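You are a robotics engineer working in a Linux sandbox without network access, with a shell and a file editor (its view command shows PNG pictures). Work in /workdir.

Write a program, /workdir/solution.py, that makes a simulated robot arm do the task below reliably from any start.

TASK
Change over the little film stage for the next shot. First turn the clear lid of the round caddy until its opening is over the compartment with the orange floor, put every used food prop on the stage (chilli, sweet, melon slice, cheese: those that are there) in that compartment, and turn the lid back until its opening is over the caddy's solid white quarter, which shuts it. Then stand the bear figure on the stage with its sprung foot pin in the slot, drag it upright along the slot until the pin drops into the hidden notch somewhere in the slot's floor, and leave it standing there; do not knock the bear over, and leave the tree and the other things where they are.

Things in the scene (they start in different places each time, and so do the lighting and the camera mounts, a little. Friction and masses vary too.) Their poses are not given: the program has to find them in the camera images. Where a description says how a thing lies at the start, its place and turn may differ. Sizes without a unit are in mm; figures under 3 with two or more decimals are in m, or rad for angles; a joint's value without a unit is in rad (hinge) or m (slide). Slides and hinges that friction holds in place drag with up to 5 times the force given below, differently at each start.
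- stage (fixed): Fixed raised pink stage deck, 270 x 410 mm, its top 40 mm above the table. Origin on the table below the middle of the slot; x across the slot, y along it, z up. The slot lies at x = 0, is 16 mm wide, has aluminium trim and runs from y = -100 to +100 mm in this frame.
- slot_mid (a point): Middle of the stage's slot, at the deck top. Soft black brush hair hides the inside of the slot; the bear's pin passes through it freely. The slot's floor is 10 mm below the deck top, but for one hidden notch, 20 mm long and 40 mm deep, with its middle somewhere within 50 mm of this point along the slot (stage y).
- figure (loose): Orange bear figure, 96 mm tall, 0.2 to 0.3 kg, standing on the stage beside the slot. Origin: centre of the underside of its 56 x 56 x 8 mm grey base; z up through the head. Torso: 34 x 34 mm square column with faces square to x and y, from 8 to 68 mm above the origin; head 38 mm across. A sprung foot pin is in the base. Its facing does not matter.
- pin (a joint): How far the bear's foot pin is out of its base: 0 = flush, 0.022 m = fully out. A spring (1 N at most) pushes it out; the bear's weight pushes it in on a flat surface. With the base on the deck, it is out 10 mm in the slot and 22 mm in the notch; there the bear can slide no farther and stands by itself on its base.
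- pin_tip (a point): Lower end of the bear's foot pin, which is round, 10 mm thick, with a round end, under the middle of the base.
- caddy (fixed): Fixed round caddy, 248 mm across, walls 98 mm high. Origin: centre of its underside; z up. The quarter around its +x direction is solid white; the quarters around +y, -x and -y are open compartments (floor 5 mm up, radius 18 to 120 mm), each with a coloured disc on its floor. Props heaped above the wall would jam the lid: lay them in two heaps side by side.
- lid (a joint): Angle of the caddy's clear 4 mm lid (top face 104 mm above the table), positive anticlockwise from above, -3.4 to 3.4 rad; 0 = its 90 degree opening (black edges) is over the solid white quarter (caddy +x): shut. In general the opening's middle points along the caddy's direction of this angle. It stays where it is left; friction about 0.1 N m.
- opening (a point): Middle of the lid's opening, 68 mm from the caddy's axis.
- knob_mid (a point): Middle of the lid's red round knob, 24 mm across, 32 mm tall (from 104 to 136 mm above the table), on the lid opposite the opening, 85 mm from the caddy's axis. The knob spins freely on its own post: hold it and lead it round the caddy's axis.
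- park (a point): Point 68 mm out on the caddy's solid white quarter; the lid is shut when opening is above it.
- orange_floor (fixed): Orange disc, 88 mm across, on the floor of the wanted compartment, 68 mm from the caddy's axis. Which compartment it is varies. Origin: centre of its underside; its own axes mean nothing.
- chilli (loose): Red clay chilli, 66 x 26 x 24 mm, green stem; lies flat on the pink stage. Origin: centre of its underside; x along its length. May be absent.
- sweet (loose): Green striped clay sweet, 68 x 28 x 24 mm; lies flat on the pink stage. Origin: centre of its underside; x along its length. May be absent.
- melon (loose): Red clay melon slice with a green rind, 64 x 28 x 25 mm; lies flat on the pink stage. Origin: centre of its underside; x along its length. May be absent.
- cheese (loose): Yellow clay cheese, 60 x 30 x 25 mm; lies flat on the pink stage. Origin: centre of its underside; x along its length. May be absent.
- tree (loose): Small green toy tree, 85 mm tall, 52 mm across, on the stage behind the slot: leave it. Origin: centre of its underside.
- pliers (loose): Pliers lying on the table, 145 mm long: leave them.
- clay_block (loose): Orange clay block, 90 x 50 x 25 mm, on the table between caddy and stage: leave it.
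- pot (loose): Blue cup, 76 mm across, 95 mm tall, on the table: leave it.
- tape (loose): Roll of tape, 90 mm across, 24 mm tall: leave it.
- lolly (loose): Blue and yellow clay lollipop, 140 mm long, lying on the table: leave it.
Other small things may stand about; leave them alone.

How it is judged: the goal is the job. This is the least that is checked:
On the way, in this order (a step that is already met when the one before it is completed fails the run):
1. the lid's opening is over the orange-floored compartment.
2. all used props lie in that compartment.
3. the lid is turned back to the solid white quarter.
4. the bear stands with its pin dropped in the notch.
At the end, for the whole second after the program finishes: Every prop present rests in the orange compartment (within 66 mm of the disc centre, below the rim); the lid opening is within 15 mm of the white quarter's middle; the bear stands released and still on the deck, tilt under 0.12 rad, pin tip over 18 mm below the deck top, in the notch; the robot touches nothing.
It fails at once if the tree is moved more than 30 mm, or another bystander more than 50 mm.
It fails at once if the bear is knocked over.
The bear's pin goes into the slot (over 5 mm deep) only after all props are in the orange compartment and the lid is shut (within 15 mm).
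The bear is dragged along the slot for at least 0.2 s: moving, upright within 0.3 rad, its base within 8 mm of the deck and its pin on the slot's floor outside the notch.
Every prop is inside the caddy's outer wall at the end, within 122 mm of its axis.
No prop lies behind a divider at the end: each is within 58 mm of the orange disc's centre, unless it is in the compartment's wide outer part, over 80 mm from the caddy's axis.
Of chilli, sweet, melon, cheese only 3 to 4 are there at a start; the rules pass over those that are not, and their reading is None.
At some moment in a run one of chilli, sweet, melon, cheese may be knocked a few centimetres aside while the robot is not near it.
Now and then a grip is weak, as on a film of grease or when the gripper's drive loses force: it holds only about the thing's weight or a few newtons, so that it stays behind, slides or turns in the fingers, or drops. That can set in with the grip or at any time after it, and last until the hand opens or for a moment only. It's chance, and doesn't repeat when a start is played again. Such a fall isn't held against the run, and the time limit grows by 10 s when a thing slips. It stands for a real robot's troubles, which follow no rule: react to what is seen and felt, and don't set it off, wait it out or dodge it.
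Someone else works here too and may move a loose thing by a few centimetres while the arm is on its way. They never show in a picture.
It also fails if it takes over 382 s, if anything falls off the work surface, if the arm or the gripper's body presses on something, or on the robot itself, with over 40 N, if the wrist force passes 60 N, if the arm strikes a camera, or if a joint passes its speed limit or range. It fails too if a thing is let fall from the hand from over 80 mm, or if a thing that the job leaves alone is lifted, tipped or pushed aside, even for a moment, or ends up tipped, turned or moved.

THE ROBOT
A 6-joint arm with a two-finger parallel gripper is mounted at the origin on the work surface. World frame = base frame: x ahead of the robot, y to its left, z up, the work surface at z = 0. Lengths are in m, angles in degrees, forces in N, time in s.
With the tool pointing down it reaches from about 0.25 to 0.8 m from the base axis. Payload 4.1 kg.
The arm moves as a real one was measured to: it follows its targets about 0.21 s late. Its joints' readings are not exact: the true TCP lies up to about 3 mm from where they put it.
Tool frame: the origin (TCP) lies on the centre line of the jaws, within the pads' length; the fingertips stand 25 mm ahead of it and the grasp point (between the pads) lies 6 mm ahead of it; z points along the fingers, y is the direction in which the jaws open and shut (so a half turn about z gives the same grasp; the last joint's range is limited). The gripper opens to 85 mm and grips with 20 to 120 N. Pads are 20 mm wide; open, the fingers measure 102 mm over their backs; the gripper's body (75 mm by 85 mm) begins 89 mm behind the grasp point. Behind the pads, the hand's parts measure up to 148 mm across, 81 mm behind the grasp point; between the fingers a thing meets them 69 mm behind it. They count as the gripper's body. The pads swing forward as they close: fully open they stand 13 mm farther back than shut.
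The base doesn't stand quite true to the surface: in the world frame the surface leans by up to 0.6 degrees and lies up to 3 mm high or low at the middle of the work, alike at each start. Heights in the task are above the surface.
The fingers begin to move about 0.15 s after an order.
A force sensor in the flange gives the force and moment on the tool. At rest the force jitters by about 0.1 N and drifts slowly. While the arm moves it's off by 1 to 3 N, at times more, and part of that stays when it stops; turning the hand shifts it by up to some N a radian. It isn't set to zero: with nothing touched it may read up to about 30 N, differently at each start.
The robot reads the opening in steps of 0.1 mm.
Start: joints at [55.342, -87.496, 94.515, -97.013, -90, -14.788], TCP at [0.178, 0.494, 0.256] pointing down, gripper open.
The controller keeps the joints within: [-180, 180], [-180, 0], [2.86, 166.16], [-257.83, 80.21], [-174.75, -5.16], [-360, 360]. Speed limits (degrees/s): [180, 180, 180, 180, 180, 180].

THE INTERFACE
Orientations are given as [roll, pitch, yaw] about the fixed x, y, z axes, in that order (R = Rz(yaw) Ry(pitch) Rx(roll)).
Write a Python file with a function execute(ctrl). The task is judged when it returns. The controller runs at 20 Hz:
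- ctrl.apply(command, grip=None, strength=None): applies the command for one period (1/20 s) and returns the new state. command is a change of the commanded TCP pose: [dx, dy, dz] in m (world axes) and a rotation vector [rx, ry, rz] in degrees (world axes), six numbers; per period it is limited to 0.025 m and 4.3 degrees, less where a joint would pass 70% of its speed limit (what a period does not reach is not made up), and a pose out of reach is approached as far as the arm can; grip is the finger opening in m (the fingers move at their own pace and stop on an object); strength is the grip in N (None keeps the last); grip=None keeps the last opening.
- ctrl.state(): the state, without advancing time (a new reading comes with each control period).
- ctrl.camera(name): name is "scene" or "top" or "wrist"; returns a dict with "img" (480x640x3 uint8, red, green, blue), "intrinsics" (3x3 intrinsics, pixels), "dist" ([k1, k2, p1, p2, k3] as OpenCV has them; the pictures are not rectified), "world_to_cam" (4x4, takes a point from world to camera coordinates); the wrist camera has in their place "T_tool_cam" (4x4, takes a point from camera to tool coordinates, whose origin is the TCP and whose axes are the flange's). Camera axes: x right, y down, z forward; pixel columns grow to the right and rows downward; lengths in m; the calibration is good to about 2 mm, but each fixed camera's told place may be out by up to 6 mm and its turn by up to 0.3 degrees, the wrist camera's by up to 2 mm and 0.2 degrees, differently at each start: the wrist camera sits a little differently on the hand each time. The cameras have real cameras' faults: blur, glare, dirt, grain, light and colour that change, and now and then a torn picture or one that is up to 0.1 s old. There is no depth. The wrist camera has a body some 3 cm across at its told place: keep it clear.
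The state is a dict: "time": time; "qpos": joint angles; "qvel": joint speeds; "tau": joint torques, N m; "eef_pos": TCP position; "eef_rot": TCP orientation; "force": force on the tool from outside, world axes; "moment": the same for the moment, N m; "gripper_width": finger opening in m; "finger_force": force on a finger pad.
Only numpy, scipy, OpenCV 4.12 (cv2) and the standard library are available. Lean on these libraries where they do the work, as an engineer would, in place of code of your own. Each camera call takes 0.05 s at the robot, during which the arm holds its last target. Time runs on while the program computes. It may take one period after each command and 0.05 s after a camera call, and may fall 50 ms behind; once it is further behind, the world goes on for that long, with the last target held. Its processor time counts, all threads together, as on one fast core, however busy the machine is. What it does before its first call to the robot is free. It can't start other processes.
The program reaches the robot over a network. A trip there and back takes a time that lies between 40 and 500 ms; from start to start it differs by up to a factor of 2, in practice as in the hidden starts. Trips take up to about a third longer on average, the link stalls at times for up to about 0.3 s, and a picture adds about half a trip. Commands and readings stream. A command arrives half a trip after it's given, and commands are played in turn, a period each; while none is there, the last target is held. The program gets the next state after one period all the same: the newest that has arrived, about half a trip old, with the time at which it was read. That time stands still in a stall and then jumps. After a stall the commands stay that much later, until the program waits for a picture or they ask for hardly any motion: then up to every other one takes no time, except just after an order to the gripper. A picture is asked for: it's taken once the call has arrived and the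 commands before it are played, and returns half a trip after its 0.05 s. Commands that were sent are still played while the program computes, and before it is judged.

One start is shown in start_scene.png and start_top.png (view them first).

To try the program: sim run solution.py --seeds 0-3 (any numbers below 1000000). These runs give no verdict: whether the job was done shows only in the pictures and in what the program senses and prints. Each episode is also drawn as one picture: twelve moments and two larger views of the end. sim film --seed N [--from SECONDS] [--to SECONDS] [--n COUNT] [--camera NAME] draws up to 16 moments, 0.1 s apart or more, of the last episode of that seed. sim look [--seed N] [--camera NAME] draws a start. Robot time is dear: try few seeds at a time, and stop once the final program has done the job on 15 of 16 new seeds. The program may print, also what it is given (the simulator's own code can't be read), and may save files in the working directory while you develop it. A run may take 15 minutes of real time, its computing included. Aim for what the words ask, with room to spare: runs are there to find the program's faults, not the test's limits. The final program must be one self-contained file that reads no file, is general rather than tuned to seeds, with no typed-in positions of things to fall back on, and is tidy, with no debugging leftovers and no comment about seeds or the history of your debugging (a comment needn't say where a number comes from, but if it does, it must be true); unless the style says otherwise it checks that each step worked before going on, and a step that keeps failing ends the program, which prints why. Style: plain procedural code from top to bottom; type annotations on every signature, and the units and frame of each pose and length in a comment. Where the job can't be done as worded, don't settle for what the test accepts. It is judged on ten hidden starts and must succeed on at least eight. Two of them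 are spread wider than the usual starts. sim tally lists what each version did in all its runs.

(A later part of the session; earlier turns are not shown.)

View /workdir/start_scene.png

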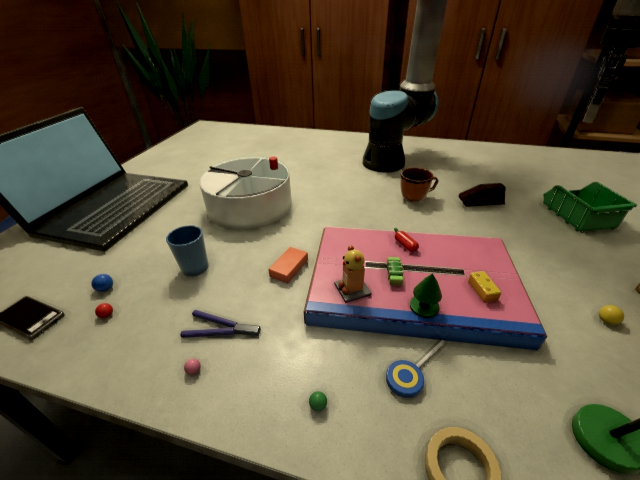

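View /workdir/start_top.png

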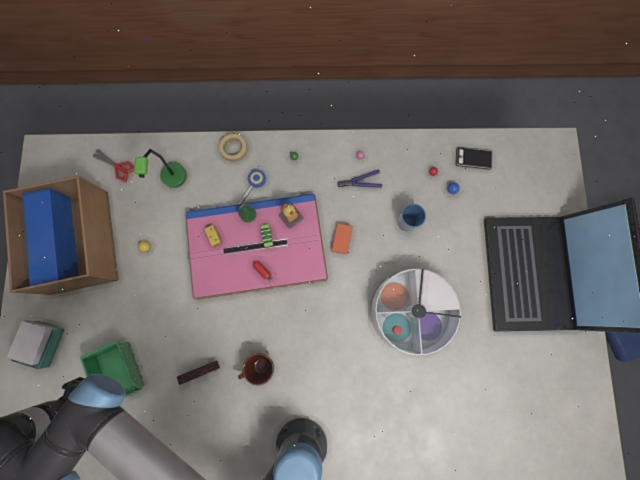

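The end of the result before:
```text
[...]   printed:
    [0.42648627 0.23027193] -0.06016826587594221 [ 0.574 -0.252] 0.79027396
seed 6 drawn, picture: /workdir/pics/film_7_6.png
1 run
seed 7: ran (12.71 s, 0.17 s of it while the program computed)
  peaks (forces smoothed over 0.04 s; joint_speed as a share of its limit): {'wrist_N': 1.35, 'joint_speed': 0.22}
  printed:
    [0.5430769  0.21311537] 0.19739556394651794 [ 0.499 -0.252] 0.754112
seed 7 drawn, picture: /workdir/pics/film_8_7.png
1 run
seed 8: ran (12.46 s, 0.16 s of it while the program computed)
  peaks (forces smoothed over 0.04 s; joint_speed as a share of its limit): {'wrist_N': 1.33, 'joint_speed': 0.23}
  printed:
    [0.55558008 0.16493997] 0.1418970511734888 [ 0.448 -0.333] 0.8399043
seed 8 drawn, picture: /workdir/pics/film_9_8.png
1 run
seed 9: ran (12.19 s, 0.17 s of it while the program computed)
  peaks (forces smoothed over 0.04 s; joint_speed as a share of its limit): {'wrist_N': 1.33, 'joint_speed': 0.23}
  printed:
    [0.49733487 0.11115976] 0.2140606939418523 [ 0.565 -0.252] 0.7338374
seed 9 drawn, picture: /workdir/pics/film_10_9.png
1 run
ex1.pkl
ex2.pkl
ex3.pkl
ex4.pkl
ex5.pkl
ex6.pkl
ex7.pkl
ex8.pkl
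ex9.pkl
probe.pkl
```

```bash
cd /workdir; python3 - <<'E'
import pickle,cv2,numpy as np
R=[]
for k in range(2,10):
    V=pickle.load(open(f'd/ex{k}.pkl','rb'))
    R.append(np.hstack([V[i]['img'][:330,:,::-1] for i in (1,3,4)]))
cv2.imwrite('m.png',np.vstack(R[:4]));cv2.imwrite('m2.png',np.vstack(R[4:]))
E
```

View /workdir/m.png

View /workdir/m2.png

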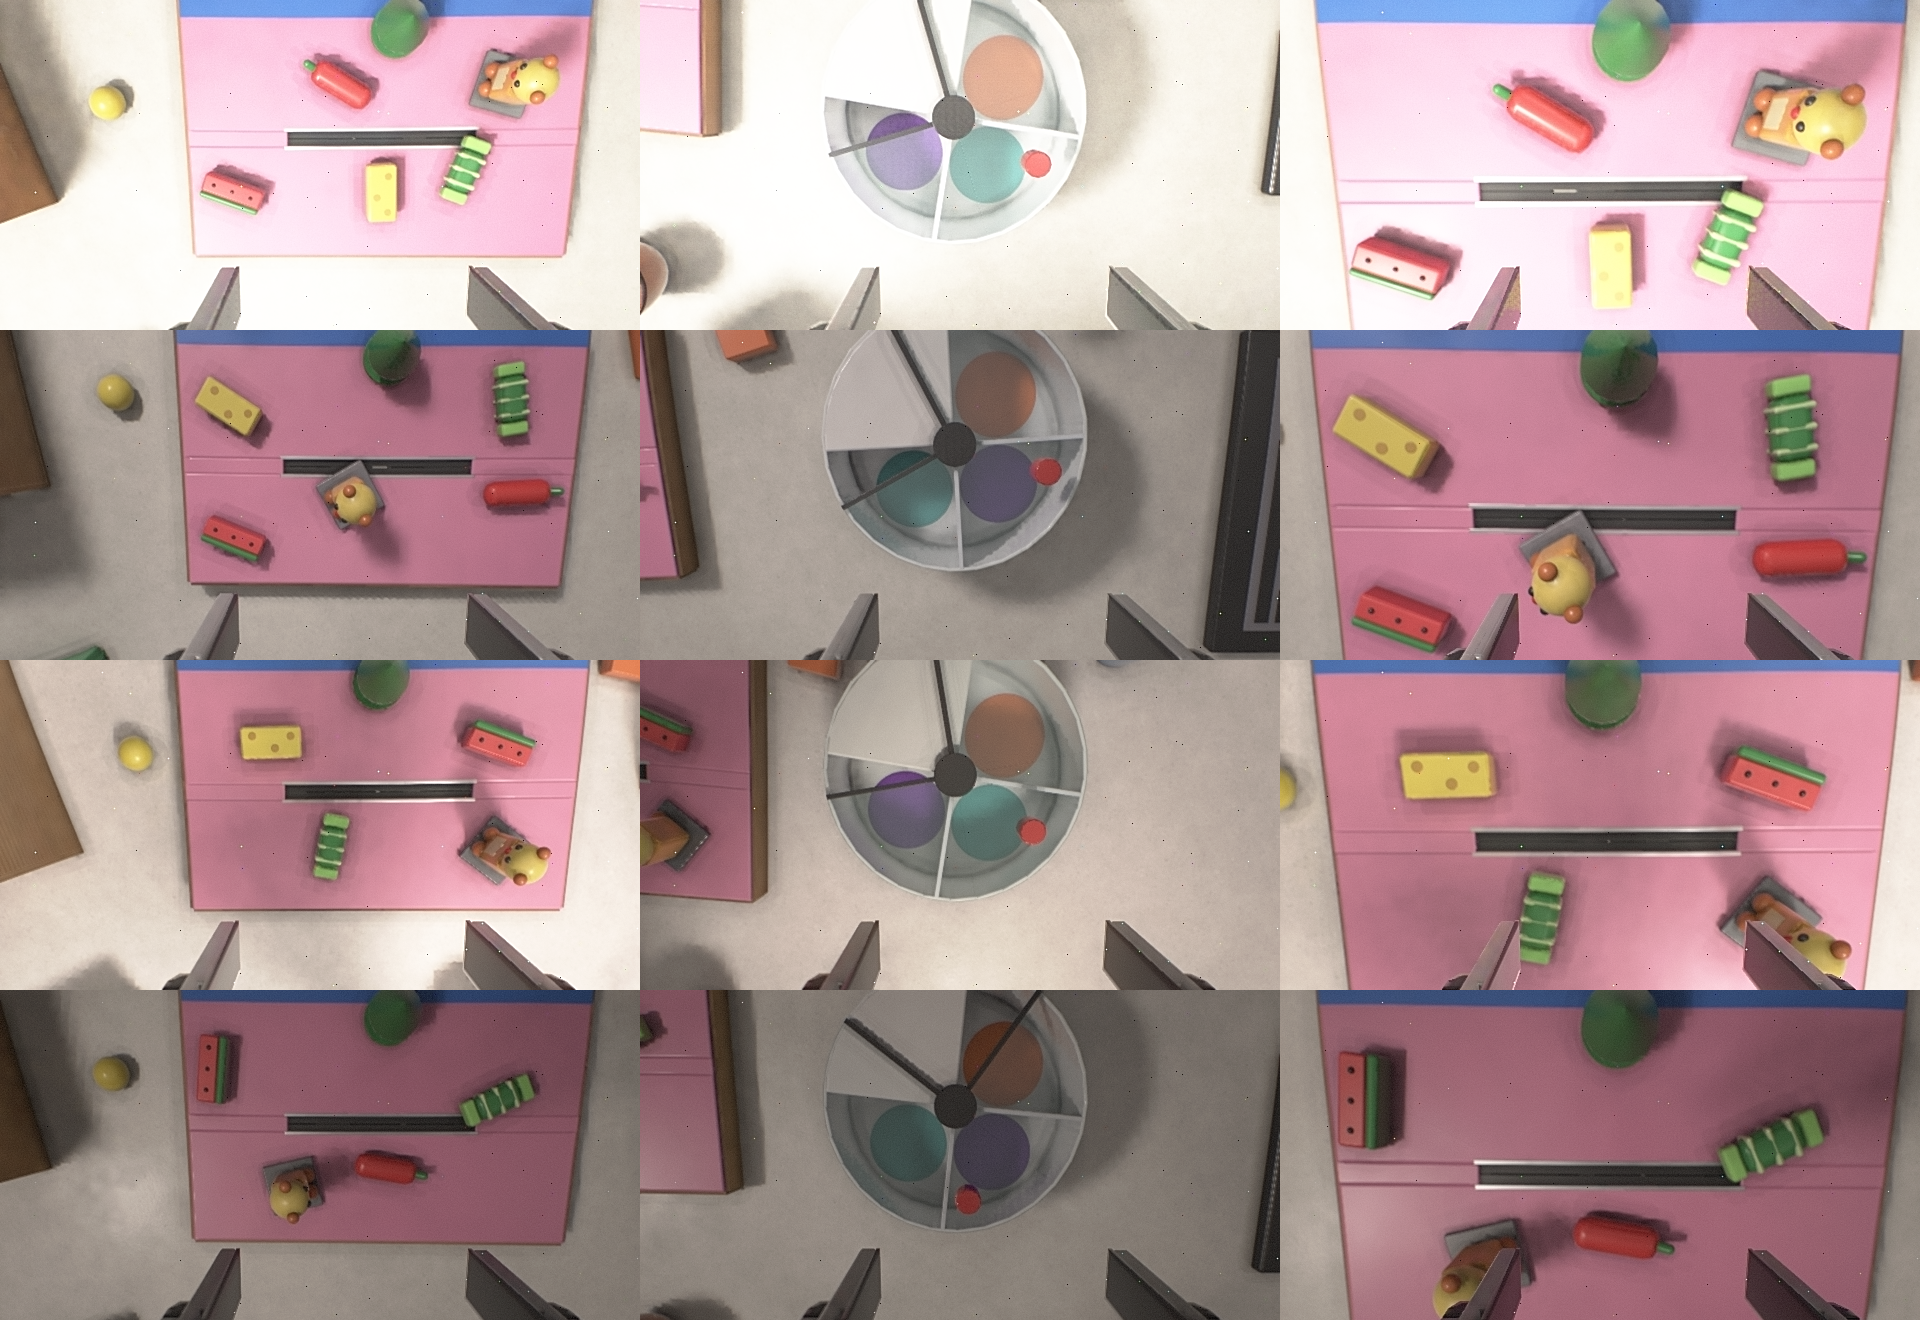

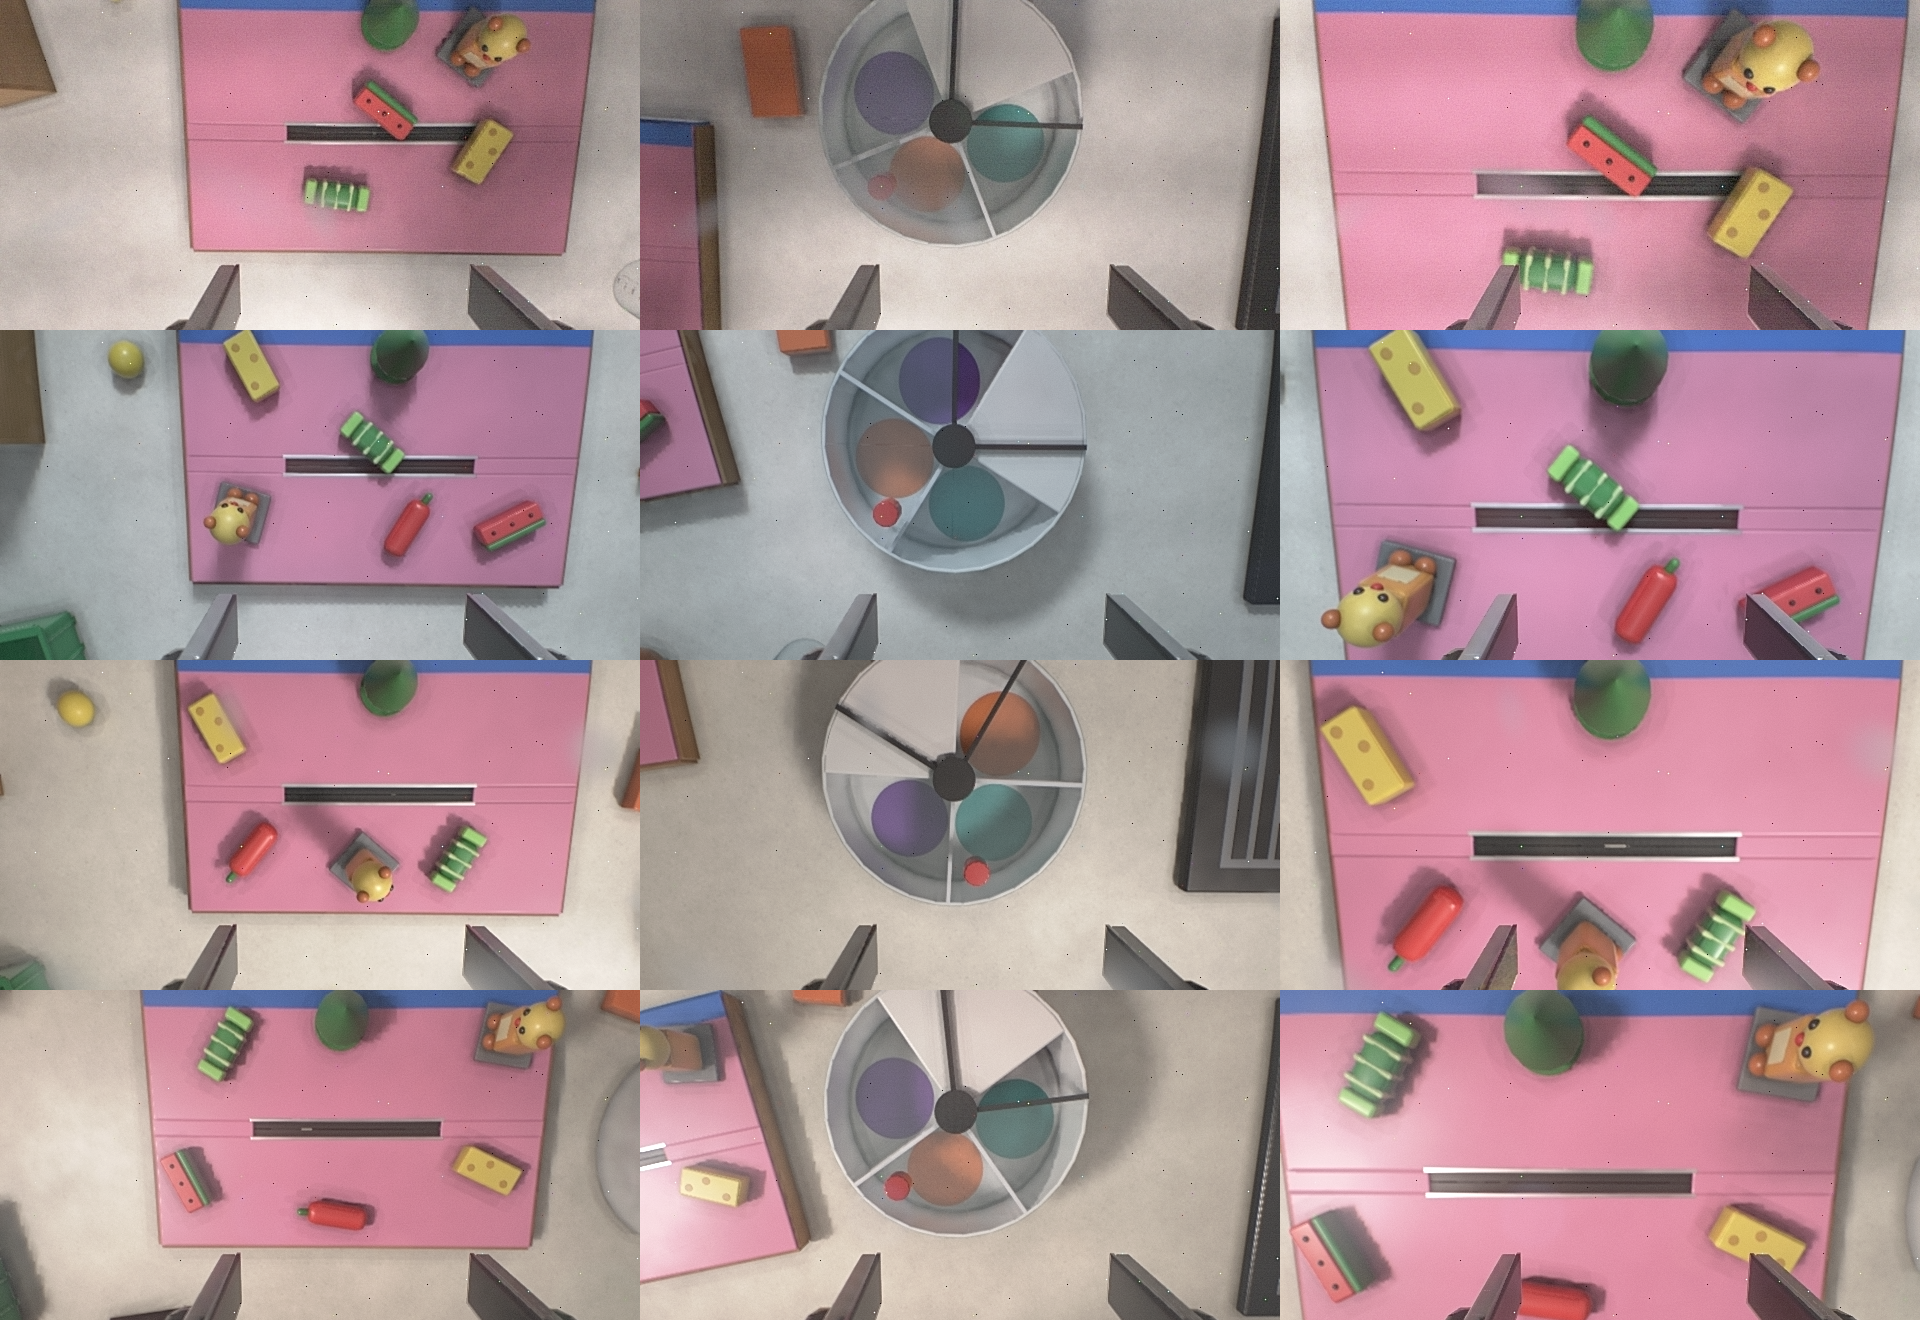

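```bash
cd /workdir; cat > p1.py <<'E'
"""Change over the film stage: props into the caddy, lid shut, bear into the notch.

Units are m, rad, N and s. Frames:
  world  the robot's base: x ahead, y left, z up.
  tool   origin at the TCP: z along the fingers, y along the jaws' travel, x towards the camera.
  stage  origin at the slot's middle: x across the slot (away from the robot), y along it.
  caddy  origin on its axis; angles are world headings, anticlockwise from above.
A pose is [x, y, z, yaw, tilt] of the TCP in the world: yaw is the heading of tool x, and tilt
swings the fingers from straight down towards that heading. A place is [x, y, yaw] in the world.
"""
from typing import Any, Callable, NoReturn

import cv2
import numpy as np
from scipy.spatial.transform import Rotation

Array = np.ndarray
Record = dict[str, Any]

# Things: sizes in m, heights in m above what the thing stands on.
DECK_HEIGHT = 0.040
DECK_HALF = np.array([0.135, 0.205])  # stage x, y
SLOT_SIZE = (0.200, 0.016)
PROP_SIZE = (0.064, 0.028)
PROP_HEIGHT = 0.025
BASE_SIDE, BASE_HEIGHT = 0.056, 0.008
HEAD_RADIUS, HEAD_HEIGHT = 0.019, 0.077
TORSO_WIDTH = 0.034
CADDY_RADIUS, LID_HEIGHT = 0.124, 0.104
HUB_RADIUS = 0.020
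DISC_RADIUS, DISC_ORBIT, DISC_HEIGHT = 0.044, 0.068, 0.006
KNOB_WIDTH, KNOB_ORBIT, KNOB_TOP = 0.024, 0.085, 0.136


# ---------------------------------------------------------------- geometry

def wrap(angle: float, period: float = 2 * np.pi) -> float:
    """The equivalent angle (rad) nearest to zero."""
    return (angle + period / 2) % period - period / 2


def heading(angle: float) -> Array:
    """Unit vector (world x, y) of a heading in rad."""
    return np.array([np.cos(angle), np.sin(angle)])


def to_world(place: Array, local: Any) -> Array:
    """Points (m) from the frame of a place to world x, y."""
    return place[:2] + np.asarray(local) @ np.array([heading(place[2]), heading(place[2] + np.pi / 2)])


def to_local(place: Array, xy: Array) -> Array:
    """Points (m) from world x, y to the frame of a place."""
    return (xy - place[:2]) @ np.array([heading(place[2]), heading(place[2] + np.pi / 2)]).T


def tool_rotation(pose: Array) -> Rotation:
    """Rotation from the tool frame to the world for a pose."""
    return Rotation.from_euler("xyz", [np.pi, -pose[4], pose[3]])


# ---------------------------------------------------------------- pictures

def sample(view: Record, xy: Array, z: float) -> Array:
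    """Colours (RGB, 0 outside the picture) seen at a grid of world points xy at world height z (m)."""
    to_cam = view["world_to_cam"]
    cam = xy @ to_cam[:3, :2].T + z * to_cam[:3, 2] + to_cam[:3, 3]
    x, y = cam[..., 0] / cam[..., 2], cam[..., 1] / cam[..., 2]
    k1, k2, p1, p2, k3 = view["dist"]
    r2 = x * x + y * y
    gain = 1 + r2 * (k1 + r2 * (k2 + r2 * k3))
    lens = view["intrinsics"]
    u = lens[0, 0] * (x * gain + 2 * p1 * x * y + p2 * (r2 + 2 * x * x)) + lens[0, 2]
    v = lens[1, 1] * (y * gain + 2 * p2 * x * y + p1 * (r2 + 2 * y * y)) + lens[1, 2]
    u[(r2 > 1.1) | (cam[..., 2] <= 0)] = -9
    return cv2.remap(view["img"], u.astype(np.float32), v.astype(np.float32), cv2.INTER_LINEAR)


def grid(place: Array, half: Any, cell: float) -> Array:
    """World x, y (m) of a map centred on a place: rows along its x, columns along its y."""
    rows, cols = (np.arange(-round(h / cell), round(h / cell) + 1) * cell for h in half)
    return to_world(place, np.stack(np.meshgrid(rows, cols, indexing="ij"), -1))


def ramp(value: Array, low: float, high: float) -> Array:
    """Soft threshold: 0 at low, 1 at high."""
    return np.clip((value - low) / (high - low), 0, 1).astype(np.float32)


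def colours(rgb: Array, deck_rgb: Array) -> Record:
    """Evidence maps (0 to 1) of the colours that matter, judged against the deck's own pink."""
    red, green, blue = np.moveaxis(rgb + 4, -1, 0)
    high, low = rgb.max(-1) + 4, rgb.min(-1) + 4
    deck_warmth = max(1 - deck_rgb[2] / deck_rgb[0], 0.05)
    warmth = 1 - blue / np.maximum(red, green)
    warm = ramp(warmth, 0.8 * deck_warmth + 0.15, 0.8 * deck_warmth + 0.25)
    ratio = green / red
    deck_saturation = 1 - deck_rgb.min() / deck_rgb.max()
    return {
        "red": warm * ramp(ratio, 0.66, 0.56),
        "yellow": warm * ramp(ratio, 0.56, 0.66) * ramp(ratio, 1.08, 1.0),
        "green": ramp(ratio, 1.0, 1.08) * ramp(warmth, 0.12, 0.22),
        "grey": ramp(1 - low / high, 0.8 * deck_saturation, 0.4 * deck_saturation)
        * ramp(high, 235, 205) * ramp(high, 8, 16),
    }


def disc_mean(evidence: Array, cell: float, inner: float, outer: float) -> Array:
    """Mean of a map over a ring (radii in m) round each of its cells."""
    n = int(outer / cell) + 1
    radius = np.hypot(*np.mgrid[-n:n + 1, -n:n + 1]) * cell
    kernel = ramp(radius, outer + cell / 2, outer - cell / 2) * (radius >= inner)
    return cv2.filter2D(evidence, -1, kernel / kernel.sum(), borderType=cv2.BORDER_CONSTANT)


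def peak(score: Array) -> tuple[int, ...]:
    """Index of a map's highest cell."""
    return np.unravel_index(np.argmax(score), score.shape)


def match_box(evidence: Array, cell: float, size: tuple[float, float], depth: float,
              angles: Array) -> tuple[Array, Array]:
    """Per cell, the best score and angle (rad, map frame) of a rectangle (m) centred there.

    The score is the evidence down to depth (m) inside its outline less that just outside it.
    """
    band = min(depth, 0.006)
    n = int((np.hypot(*size) / 2 + band) / cell) + 2
    offsets = np.moveaxis(np.mgrid[-n:n + 1, -n:n + 1], 0, -1) * cell
    scores = []
    for angle in angles:
        out = (np.abs(to_local(np.array([0, 0, angle]), offsets)) - np.array(size) / 2).max(-1)
        within = ramp(out, cell / 2, -cell / 2)
        inside, outside = within * (out > -depth), (1 - within) * (out < band)
        kernel = inside / inside.sum() - outside / outside.sum()
        scores.append(cv2.filter2D(evidence, -1, kernel, borderType=cv2.BORDER_CONSTANT))
    return np.max(scores, 0), angles[np.argmax(scores, 0)]


# ---------------------------------------------------------------- finding the fixed things

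def rough_stage(top: Record) -> Array | None:
    """The stage's place (world) as the largest pink patch in the top picture."""
    xy = grid(np.array([0.55, 0.0, 0.0]), (0.45, 0.7), 0.003)
    lab = cv2.cvtColor(sample(top, xy, DECK_HEIGHT) / 255, cv2.COLOR_RGB2LAB)
    pink = ((lab[..., 1] > 14) & (lab[..., 2] < 0.55 * lab[..., 1])).astype(np.uint8)
    pink = cv2.morphologyEx(pink, cv2.MORPH_OPEN, np.ones((3, 3)))
    count, labels, stats, _ = cv2.connectedComponentsWithStats(pink)
    if count < 2:
        return None
    patch = xy[labels == 1 + np.argmax(stats[1:, cv2.CC_STAT_AREA])]
    centre, size, angle = cv2.minAreaRect(1000 * patch.astype(np.float32))
    if not (200 < min(size) < 310 and 360 < max(size) < 460):
        return None
    yaw = wrap(np.radians(angle) + (np.pi / 2 if size[0] > size[1] else 0), np.pi)
    return np.array([centre[0] / 1000, centre[1] / 1000, yaw])


def rough_caddy(top: Record) -> Array:
    """The caddy's axis (world x, y in m): a round rim with a dark hub in the top picture."""
    cell = 0.003
    xy = grid(np.array([0.55, 0.0, 0.0]), (0.45, 0.7), cell)
    grey = cv2.GaussianBlur(sample(top, xy, LID_HEIGHT).mean(-1), (0, 0), 1)
    edge = (cv2.Sobel(grey, -1, 0, 1) + 1j * cv2.Sobel(grey, -1, 1, 0)) ** 2
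    edge /= np.abs(edge) + 400
    rows, cols = np.mgrid[-45:46, -45:46]
    ring = np.abs(np.hypot(rows, cols) * cell - CADDY_RADIUS) < cell
    radial = ring * np.exp(2j * np.arctan2(cols, rows)) / ring.sum()
    rim = cv2.filter2D(edge.real, -1, radial.real) + cv2.filter2D(edge.imag, -1, radial.imag)
    hub = 1 - disc_mean(grey, cell, 0, 0.016) / (disc_mean(grey, cell, 0.026, 0.040) + 1)
    return xy[peak(rim + 0.5 * np.clip(hub, 0, 0.5))]


def deck_colour(view: Record, stage: Array) -> Array:
    """The deck's typical colour (RGB) in a picture."""
    rgb = sample(view, grid(stage, DECK_HALF - 0.025, 0.005), DECK_HEIGHT).reshape(-1, 3)
    return np.median(rgb[rgb[:, 0] > 1.08 * rgb[:, 1]], 0)


def find_slot(view: Record, stage: Array, deck: float) -> Array | None:
    """The stage's place (world) from its dark slot, near a known place; deck is its world z (m)."""
    for cell, spread, reach in ((0.002, 0.06, 0.035), (0.0007, 0.012, 0.005)):
        xy = grid(stage, (reach + 0.02, reach + 0.11), cell)
        red = sample(view, xy, deck)[..., 0]
        dark = ramp(red / np.median(red), 0.75, 0.4)
        score, angle = match_box(dark, cell, SLOT_SIZE[::-1], 0.008, np.linspace(-spread, spread, 9))
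        best = peak(score)
        stage = np.array([*xy[best], stage[2] + angle[best]])
    return stage if score[best] > 0.3 else None


def find_deck_height(views: list[Record], stage: Array) -> float:
    """World z (m) of the deck, from the parallax of its two ends between two wrist pictures."""
    cell = 0.0005
    heights = []
    for end in (-1, 1):
        xy = grid(np.array([*to_world(stage, [-0.01, end * DECK_HALF[1]]), stage[2]]), (0.09, 0.015), cell)
        edges, eyes = [], []
        for view in views:
            rgb = sample(view, xy, DECK_HEIGHT)
            pink = np.median(rgb[..., 0] + rgb[..., 2] - 2 * rgb[..., 1], 0)
            slope = -end * np.gradient(pink)
            weight = np.clip(slope - 0.3 * slope.max(), 0, None)
            edges.append(cell * (weight @ np.arange(len(weight))) / (weight.sum() + 1e-9))
            eyes.append(np.linalg.inv(view["world_to_cam"])[:3, 3])
        baseline = to_local(stage, eyes[0][:2])[1] - to_local(stage, eyes[1][:2])[1]
        shift = edges[1] - edges[0]
        heights.append(DECK_HEIGHT + (eyes[0][2] - DECK_HEIGHT) * shift / (baseline + shift))
    return float(np.mean(heights))


def polar(view: Record, centre: Array, radii: Array, z: float) -> Array:
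    """Colours round a centre (world, m) at world height z: a row per degree, a column per radius."""
    rays = heading(np.radians(np.arange(360))).T
    return sample(view, centre + rays[:, None] * radii[:, None], z)


def find_lid(view: Record, guess: Array, table: float) -> tuple[Array, float] | None:
    """The caddy's axis (world x, y in m) and its opening's heading (rad), seen from above the axis."""
    cell = 0.0007
    xy = grid(np.array([*guess, 0.0]), (0.06, 0.06), cell)
    bright = np.log(sample(view, xy, table + LID_HEIGHT).max(-1) + 10)
    hub = disc_mean(bright, cell, HUB_RADIUS, HUB_RADIUS + 0.004) - disc_mean(bright, cell, 0, HUB_RADIUS)
    centre = xy[peak(hub)]
    bright = np.log(polar(view, centre, np.linspace(0.035, 0.115, 40), table + LID_HEIGHT).max(-1) + 10)
    lines = np.clip(np.minimum(np.roll(bright, 5, 0), np.roll(bright, -5, 0)) - bright, 0, 0.6).mean(1)
    lines = (np.roll(lines, 1) + lines + np.roll(lines, -1)) / 3
    rgb = polar(view, centre, KNOB_ORBIT + np.linspace(-0.007, 0.007, 8), table + KNOB_TOP).mean(1)
    knob = ramp(1 - rgb[:, 1] / (rgb[:, 0] + 1), 0.05, 0.2)
    score = np.sqrt(np.roll(lines, 45) * np.roll(lines, -45)) * np.roll(knob, 180)
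    if hub.max() < 0.2 or score.max() < 0.08:
        return None
    weight = np.clip(score - 0.5 * score.max(), 0, None)
    return centre, float(np.angle(weight @ np.exp(1j * np.radians(np.arange(360)))))


def find_quarters(view: Record, centre: Array, table: float) -> tuple[float, float] | None:
    """Headings (rad) of the white quarter and the orange compartment, seen from above the axis."""
    cell = 0.001
    xy = grid(np.array([*centre, 0.0]), (0.125, 0.125), cell)
    rgb = sample(view, xy, table + DISC_HEIGHT) + 4
    tint = rgb / rgb.mean(-1, keepdims=True)
    rim = np.abs(np.linalg.norm(xy - centre, axis=-1) - 0.118) < 0.004
    tint -= np.median(tint[rim], 0)
    coloured = ramp(np.linalg.norm(tint, axis=-1), 0.06, 0.14)
    discs = disc_mean(coloured, cell, 0, DISC_RADIUS)
    discs -= disc_mean(coloured, cell, DISC_RADIUS, DISC_RADIUS + 0.005)
    warmth = disc_mean(tint[..., 0] - tint[..., 2], cell, 0, 0.03)
    orbit = np.round((0.125 + DISC_ORBIT * heading(np.radians(np.arange(360)))) / cell).astype(int)
    discs, warmth = discs[tuple(orbit)], warmth[tuple(orbit)]
    score = sum(np.roll(discs, -turn) for turn in (90, 180, 270)) - discs
    white = int(np.argmax(score))
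    orange = max((90, 180, 270), key=lambda turn: warmth[(white + turn) % 360]) + white
    if score[white] < 1.0 or warmth[orange % 360] < 0.15:
        return None
    return wrap(np.radians(white)), wrap(np.radians(orange))


# ---------------------------------------------------------------- finding the loose things

def find_bear(view: Record, site: Record, around: Array, half: Any) -> Array | None:
    """World x, y (m) of a round yellow head above a grey base, within half (m) of a place."""
    cell = 0.002
    xy = grid(around, np.add(half, 0.03), cell)
    head = colours(sample(view, xy, site["deck"] + HEAD_HEIGHT), site["pink"])
    base = colours(sample(view, xy, site["deck"] + BASE_HEIGHT), site["pink"])
    local = np.abs(to_local(site["stage"], xy))
    grey = base["grey"] * (local < DECK_HALF).all(-1) * ((local[..., 0] > 0.012) | (local[..., 1] > 0.104))
    filled = np.clip(base["grey"] + base["yellow"] + base["red"], 0, 1)
    score = (disc_mean(head["yellow"] + 0.6 * head["red"], cell, 0, HEAD_RADIUS)
             * disc_mean(filled, cell, 0, 0.028)
             * ramp(disc_mean(grey, cell, 0.02, 0.032), -0.05, 0.2))
    return xy[peak(score)] if score.max() > 0.45 else None


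def fit_base(view: Record, site: Record, guess: Array) -> Array | None:
    """The bear's place (world) from the outline of its square base, seen from straight above."""
    place = np.array([*guess, 0.0])
    for cell, angles in ((0.0012, np.arange(-45, 45, 5.0)), (0.0005, np.arange(-4, 4.1, 1.0))):
        xy = grid(place, (0.055, 0.055), cell)
        grey = colours(sample(view, xy, site["deck"] + BASE_HEIGHT), site["pink"])["grey"]
        score, angle = match_box(grey, cell, (BASE_SIDE, BASE_SIDE), 0.004, np.radians(angles))
        best = peak(score * (np.linalg.norm(xy - guess, axis=-1) < 0.012))
        place = np.array([*xy[best], place[2] + angle[best]])
    return place if score[best] > 0.25 else None


def find_tree(view: Record, site: Record) -> Array | None:
    """World x, y (m) of the round green patch on the stage."""
    cell = 0.002
    xy = grid(site["stage"], DECK_HALF + 0.02, cell)
    rgb = sample(view, xy, site["deck"] + 0.025)
    score = disc_mean(ramp(rgb[..., 1] / (rgb.max(-1) + 1), 0.9, 0.98) * ramp(
        rgb[..., 1] / (rgb[..., 0] + 1), 1.1, 1.3), cell, 0, 0.026)
    return xy[peak(score)] if score.max() > 0.5 else None


def silhouette(view: Record, xy: Array, z: float, foot: Array, layers: list[tuple[float, float]]) -> Array:
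    """Cells of a map (world xy, at height z) hidden by discs (world z, radius; m) above a foot point."""
    eye = np.linalg.inv(view["world_to_cam"])[:3, 3]
    hidden = np.zeros(xy.shape[:2], bool)
    for height, radius in layers:
        crossing = eye[:2] + (xy - eye[:2]) * (eye[2] - height) / (eye[2] - z)
        hidden |= np.linalg.norm(crossing - foot, axis=-1) < radius
    return hidden


def find_props(view: Record, site: Record, around: Array, half: Any, floor: float) -> list[Record]:
    """The props within half (m) of a place that lie on a surface at world height floor (m)."""
    cell, z = 0.0015, floor + PROP_HEIGHT / 2
    xy = grid(around, np.add(half, 0.04), cell)
    seen = colours(sample(view, xy, z), site["pink"])
    free = np.ones(xy.shape[:2], np.float32)
    for name, layers in (("bear", [(h, 0.027) for h in (0.015, 0.03, 0.045, 0.06, 0.075, 0.09)]),
                         ("tree", [(0.005, 0.026), (0.025, 0.028), (0.05, 0.02), (0.075, 0.008)])):
        free[silhouette(view, xy, z, site[name], [(site["deck"] + h, r) for h, r in layers])] = 0
    maps = [m * free for m in (seen["yellow"], seen["green"], seen["red"], seen["red"] + seen["green"])]
    fits = [match_box(m, cell, PROP_SIZE, 1.0, np.radians(np.arange(0, 180, 15.0))) for m in maps]
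    allowed = (np.abs(to_local(around, xy)) <= half).all(-1)
    props = []
    while True:
        kind = int(np.argmax([(score * allowed).max() for score, _ in fits]))
        best = peak(fits[kind][0] * allowed)
        quality = float((fits[kind][0] * allowed).max())
        if quality < 0.35:
            return props
        offset = np.abs(to_local(np.array([*xy[best], around[2] + fits[kind][1][best]]), xy))
        allowed &= ~(offset < (0.05, 0.02)).all(-1)
        body = ((maps[kind] > 0.5) & (offset < (0.042, 0.023)).all(-1)).astype(np.uint8)
        body = cv2.morphologyEx(body, cv2.MORPH_OPEN, np.ones((3, 3)))
        if body.sum() < 100:
            continue
        points = xy[cv2.fillConvexPoly(body, cv2.convexHull(cv2.findNonZero(body)), 1) > 0]
        spread, axes = np.linalg.eigh(np.cov(points.T))
        length, width = np.sqrt(12 * spread[::-1])
        if 0.044 < length < 0.085 and width < 0.8 * length:
            place = np.array([*points.mean(0), np.arctan2(axes[1, 1], axes[0, 1])])
            props.append({"place": place, "floor": floor, "quality": quality, "size": (length, width)})
E
cat > t1.py <<'E'
import pickle,time,sys
from p1 import *
np.set_printoptions(precision=4,suppress=True)
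def cv(v): return dict(img=cv2.medianBlur(v['img'],3).astype(np.float32),intrinsics=v['K'],dist=v['dist'],world_to_cam=v['T'])
out=[]
for k in range(2,10):
    V=[cv(v) for v in pickle.load(open(f'd/ex{k}.pkl','rb'))]
    t=time.process_time()
    st=rough_stage(V[0]);cad=rough_caddy(V[0])
    s1=find_slot(V[1],st,0.04);dz=find_deck_height(V[1:3],s1)
    ss=[find_slot(V[i],st,dz) for i in (1,2,4)]
    print(k,st,'deck',round(dz,4),*ss)
    site=dict(stage=ss[0],deck=dz,pink=deck_colour(V[1],ss[0]))
    c,op=find_lid(V[3],cad,dz-0.04);q=find_quarters(V[3],c,dz-0.04)
    print('   caddy',cad,c,np.degrees(op),np.degrees(q),site['pink'])
    row=[]
    for i in (1,2,4):
        b=find_bear(V[i],site,site['stage'],DECK_HALF);tr=find_tree(V[i],site)
        if i==1 or b is not None and i==2: site['bear']=b;site['tree']=tr
        fb=fit_base(V[i],site,site['bear'])
        P=find_props(V[i],site,site['stage'],DECK_HALF,dz)
        print('   ',b,fb,tr,[(round(p['quality'],2),*np.round(np.array(p['size'])*1000).astype(int).tolist()) for p in P])
        xy=grid(site['stage'],(0.15,0.22),0.001);im=sample(V[i],xy,dz+0.0125);C=colours(im,site['pink'])
        im=im.astype(np.uint8).copy()
        def px(p): l=to_local(site['stage'],p);return (int(l[1]*1000+220.5),int(l[0]*1000+150.5))
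        def box(pl,a,b): cv2.polylines(im,[np.array([px(p) for p in to_world(pl,[[a,b],[a,-b],[-a,-b],[-a,b]])])],True,(0,0,255))
        for p in P: box(p['place'],.032,.014)
        if fb is not None: box(fb,.028,.028)
        if tr is not None:cv2.circle(im,px(tr),26,(255,255,255))
        row.append(im)
        if i==1: row.append((np.stack([C['red']+C['yellow'],C['green']+C['yellow'],C['grey']],-1).clip(0,1)*255).astype(np.uint8))
    out.append(np.hstack(row));print('   t',time.process_time()-t)
cv2.imwrite('m.png',np.vstack(out[:4])[...,::-1]);cv2.imwrite('m2.png',np.vstack(out[4:])[...,::-1])
E
python3 t1.py
```

View /workdir/m.png

View /workdir/m2.png

```text
2 [ 0.5313  0.2101 -0.1107] deck 0.0321 [ 0.5355  0.2109 -0.0927] [ 0.5362  0.2109 -0.1017] [ 0.5354  0.2103 -0.1017]
   caddy [ 0.409 -0.243] [ 0.4083 -0.2444] 61.47493350327518 [ 35. -55.] [253.     200.1436 224.    ]
    [0.5758 0.0826] [ 0.577   0.0826 -0.3665] [0.6383 0.1933] [(0.78, 63, 28), (0.76, 66, 29), (0.66, 63, 34), (0.47, 62, 20)]
    [0.5778 0.0825] [ 0.5773  0.0826 -0.3665] [0.6399 0.1892] [(0.73, 67, 27), (0.71, 62, 33), (0.71, 64, 28), (0.4, 64, 20)]
    [0.5756 0.0807] [ 0.5772  0.0828 -0.3665] [0.6399 0.1892] [(0.72, 68, 29), (0.7, 62, 27), (0.53, 61, 29), (0.44, 64, 18)]
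   t 1.7954600790000002
3 [0.5417 0.2138 0.04  ] deck 0.0347 [0.5387 0.2197 0.037 ] [0.5394 0.2197 0.037 ] [0.5394 0.2197 0.037 ]
   caddy [ 0.559 -0.291] [ 0.5639 -0.2938] 73.9939591851926 [ 48. -42.] [181. 116. 135.]
    [0.5077 0.2486] [0.5091 0.247  0.576 ] [0.6448 0.2196] [(0.86, 65, 27), (0.8, 67, 29), (0.78, 61, 32), (0.75, 65, 24)]
Traceback (most recent call last):
  File "/workdir/t1.py", line 21, in <module>
    P=find_props(V[i],site,site['stage'],DECK_HALF,dz)
  File "/workdir/p1.py", line 316, in find_props
    free[silhouette(view, xy, z, site[name], [(site["deck"] + h, r) for h, r in layers])] = 0
         ~~~~~~~~~~^^^^^^^^^^^^^^^^^^^^^^^^^^^^^^^^^^^^^^^^^^^^^^^^^^^^^^^^^^^^^^^^^^^^^
  File "/workdir/p1.py", line 304, in silhouette
    hidden |= np.linalg.norm(crossing - foot, axis=-1) < radius
                             ~~~~~~~~~^~~~~~
TypeError: unsupported operand type(s) for -: 'float' and 'NoneType'
```

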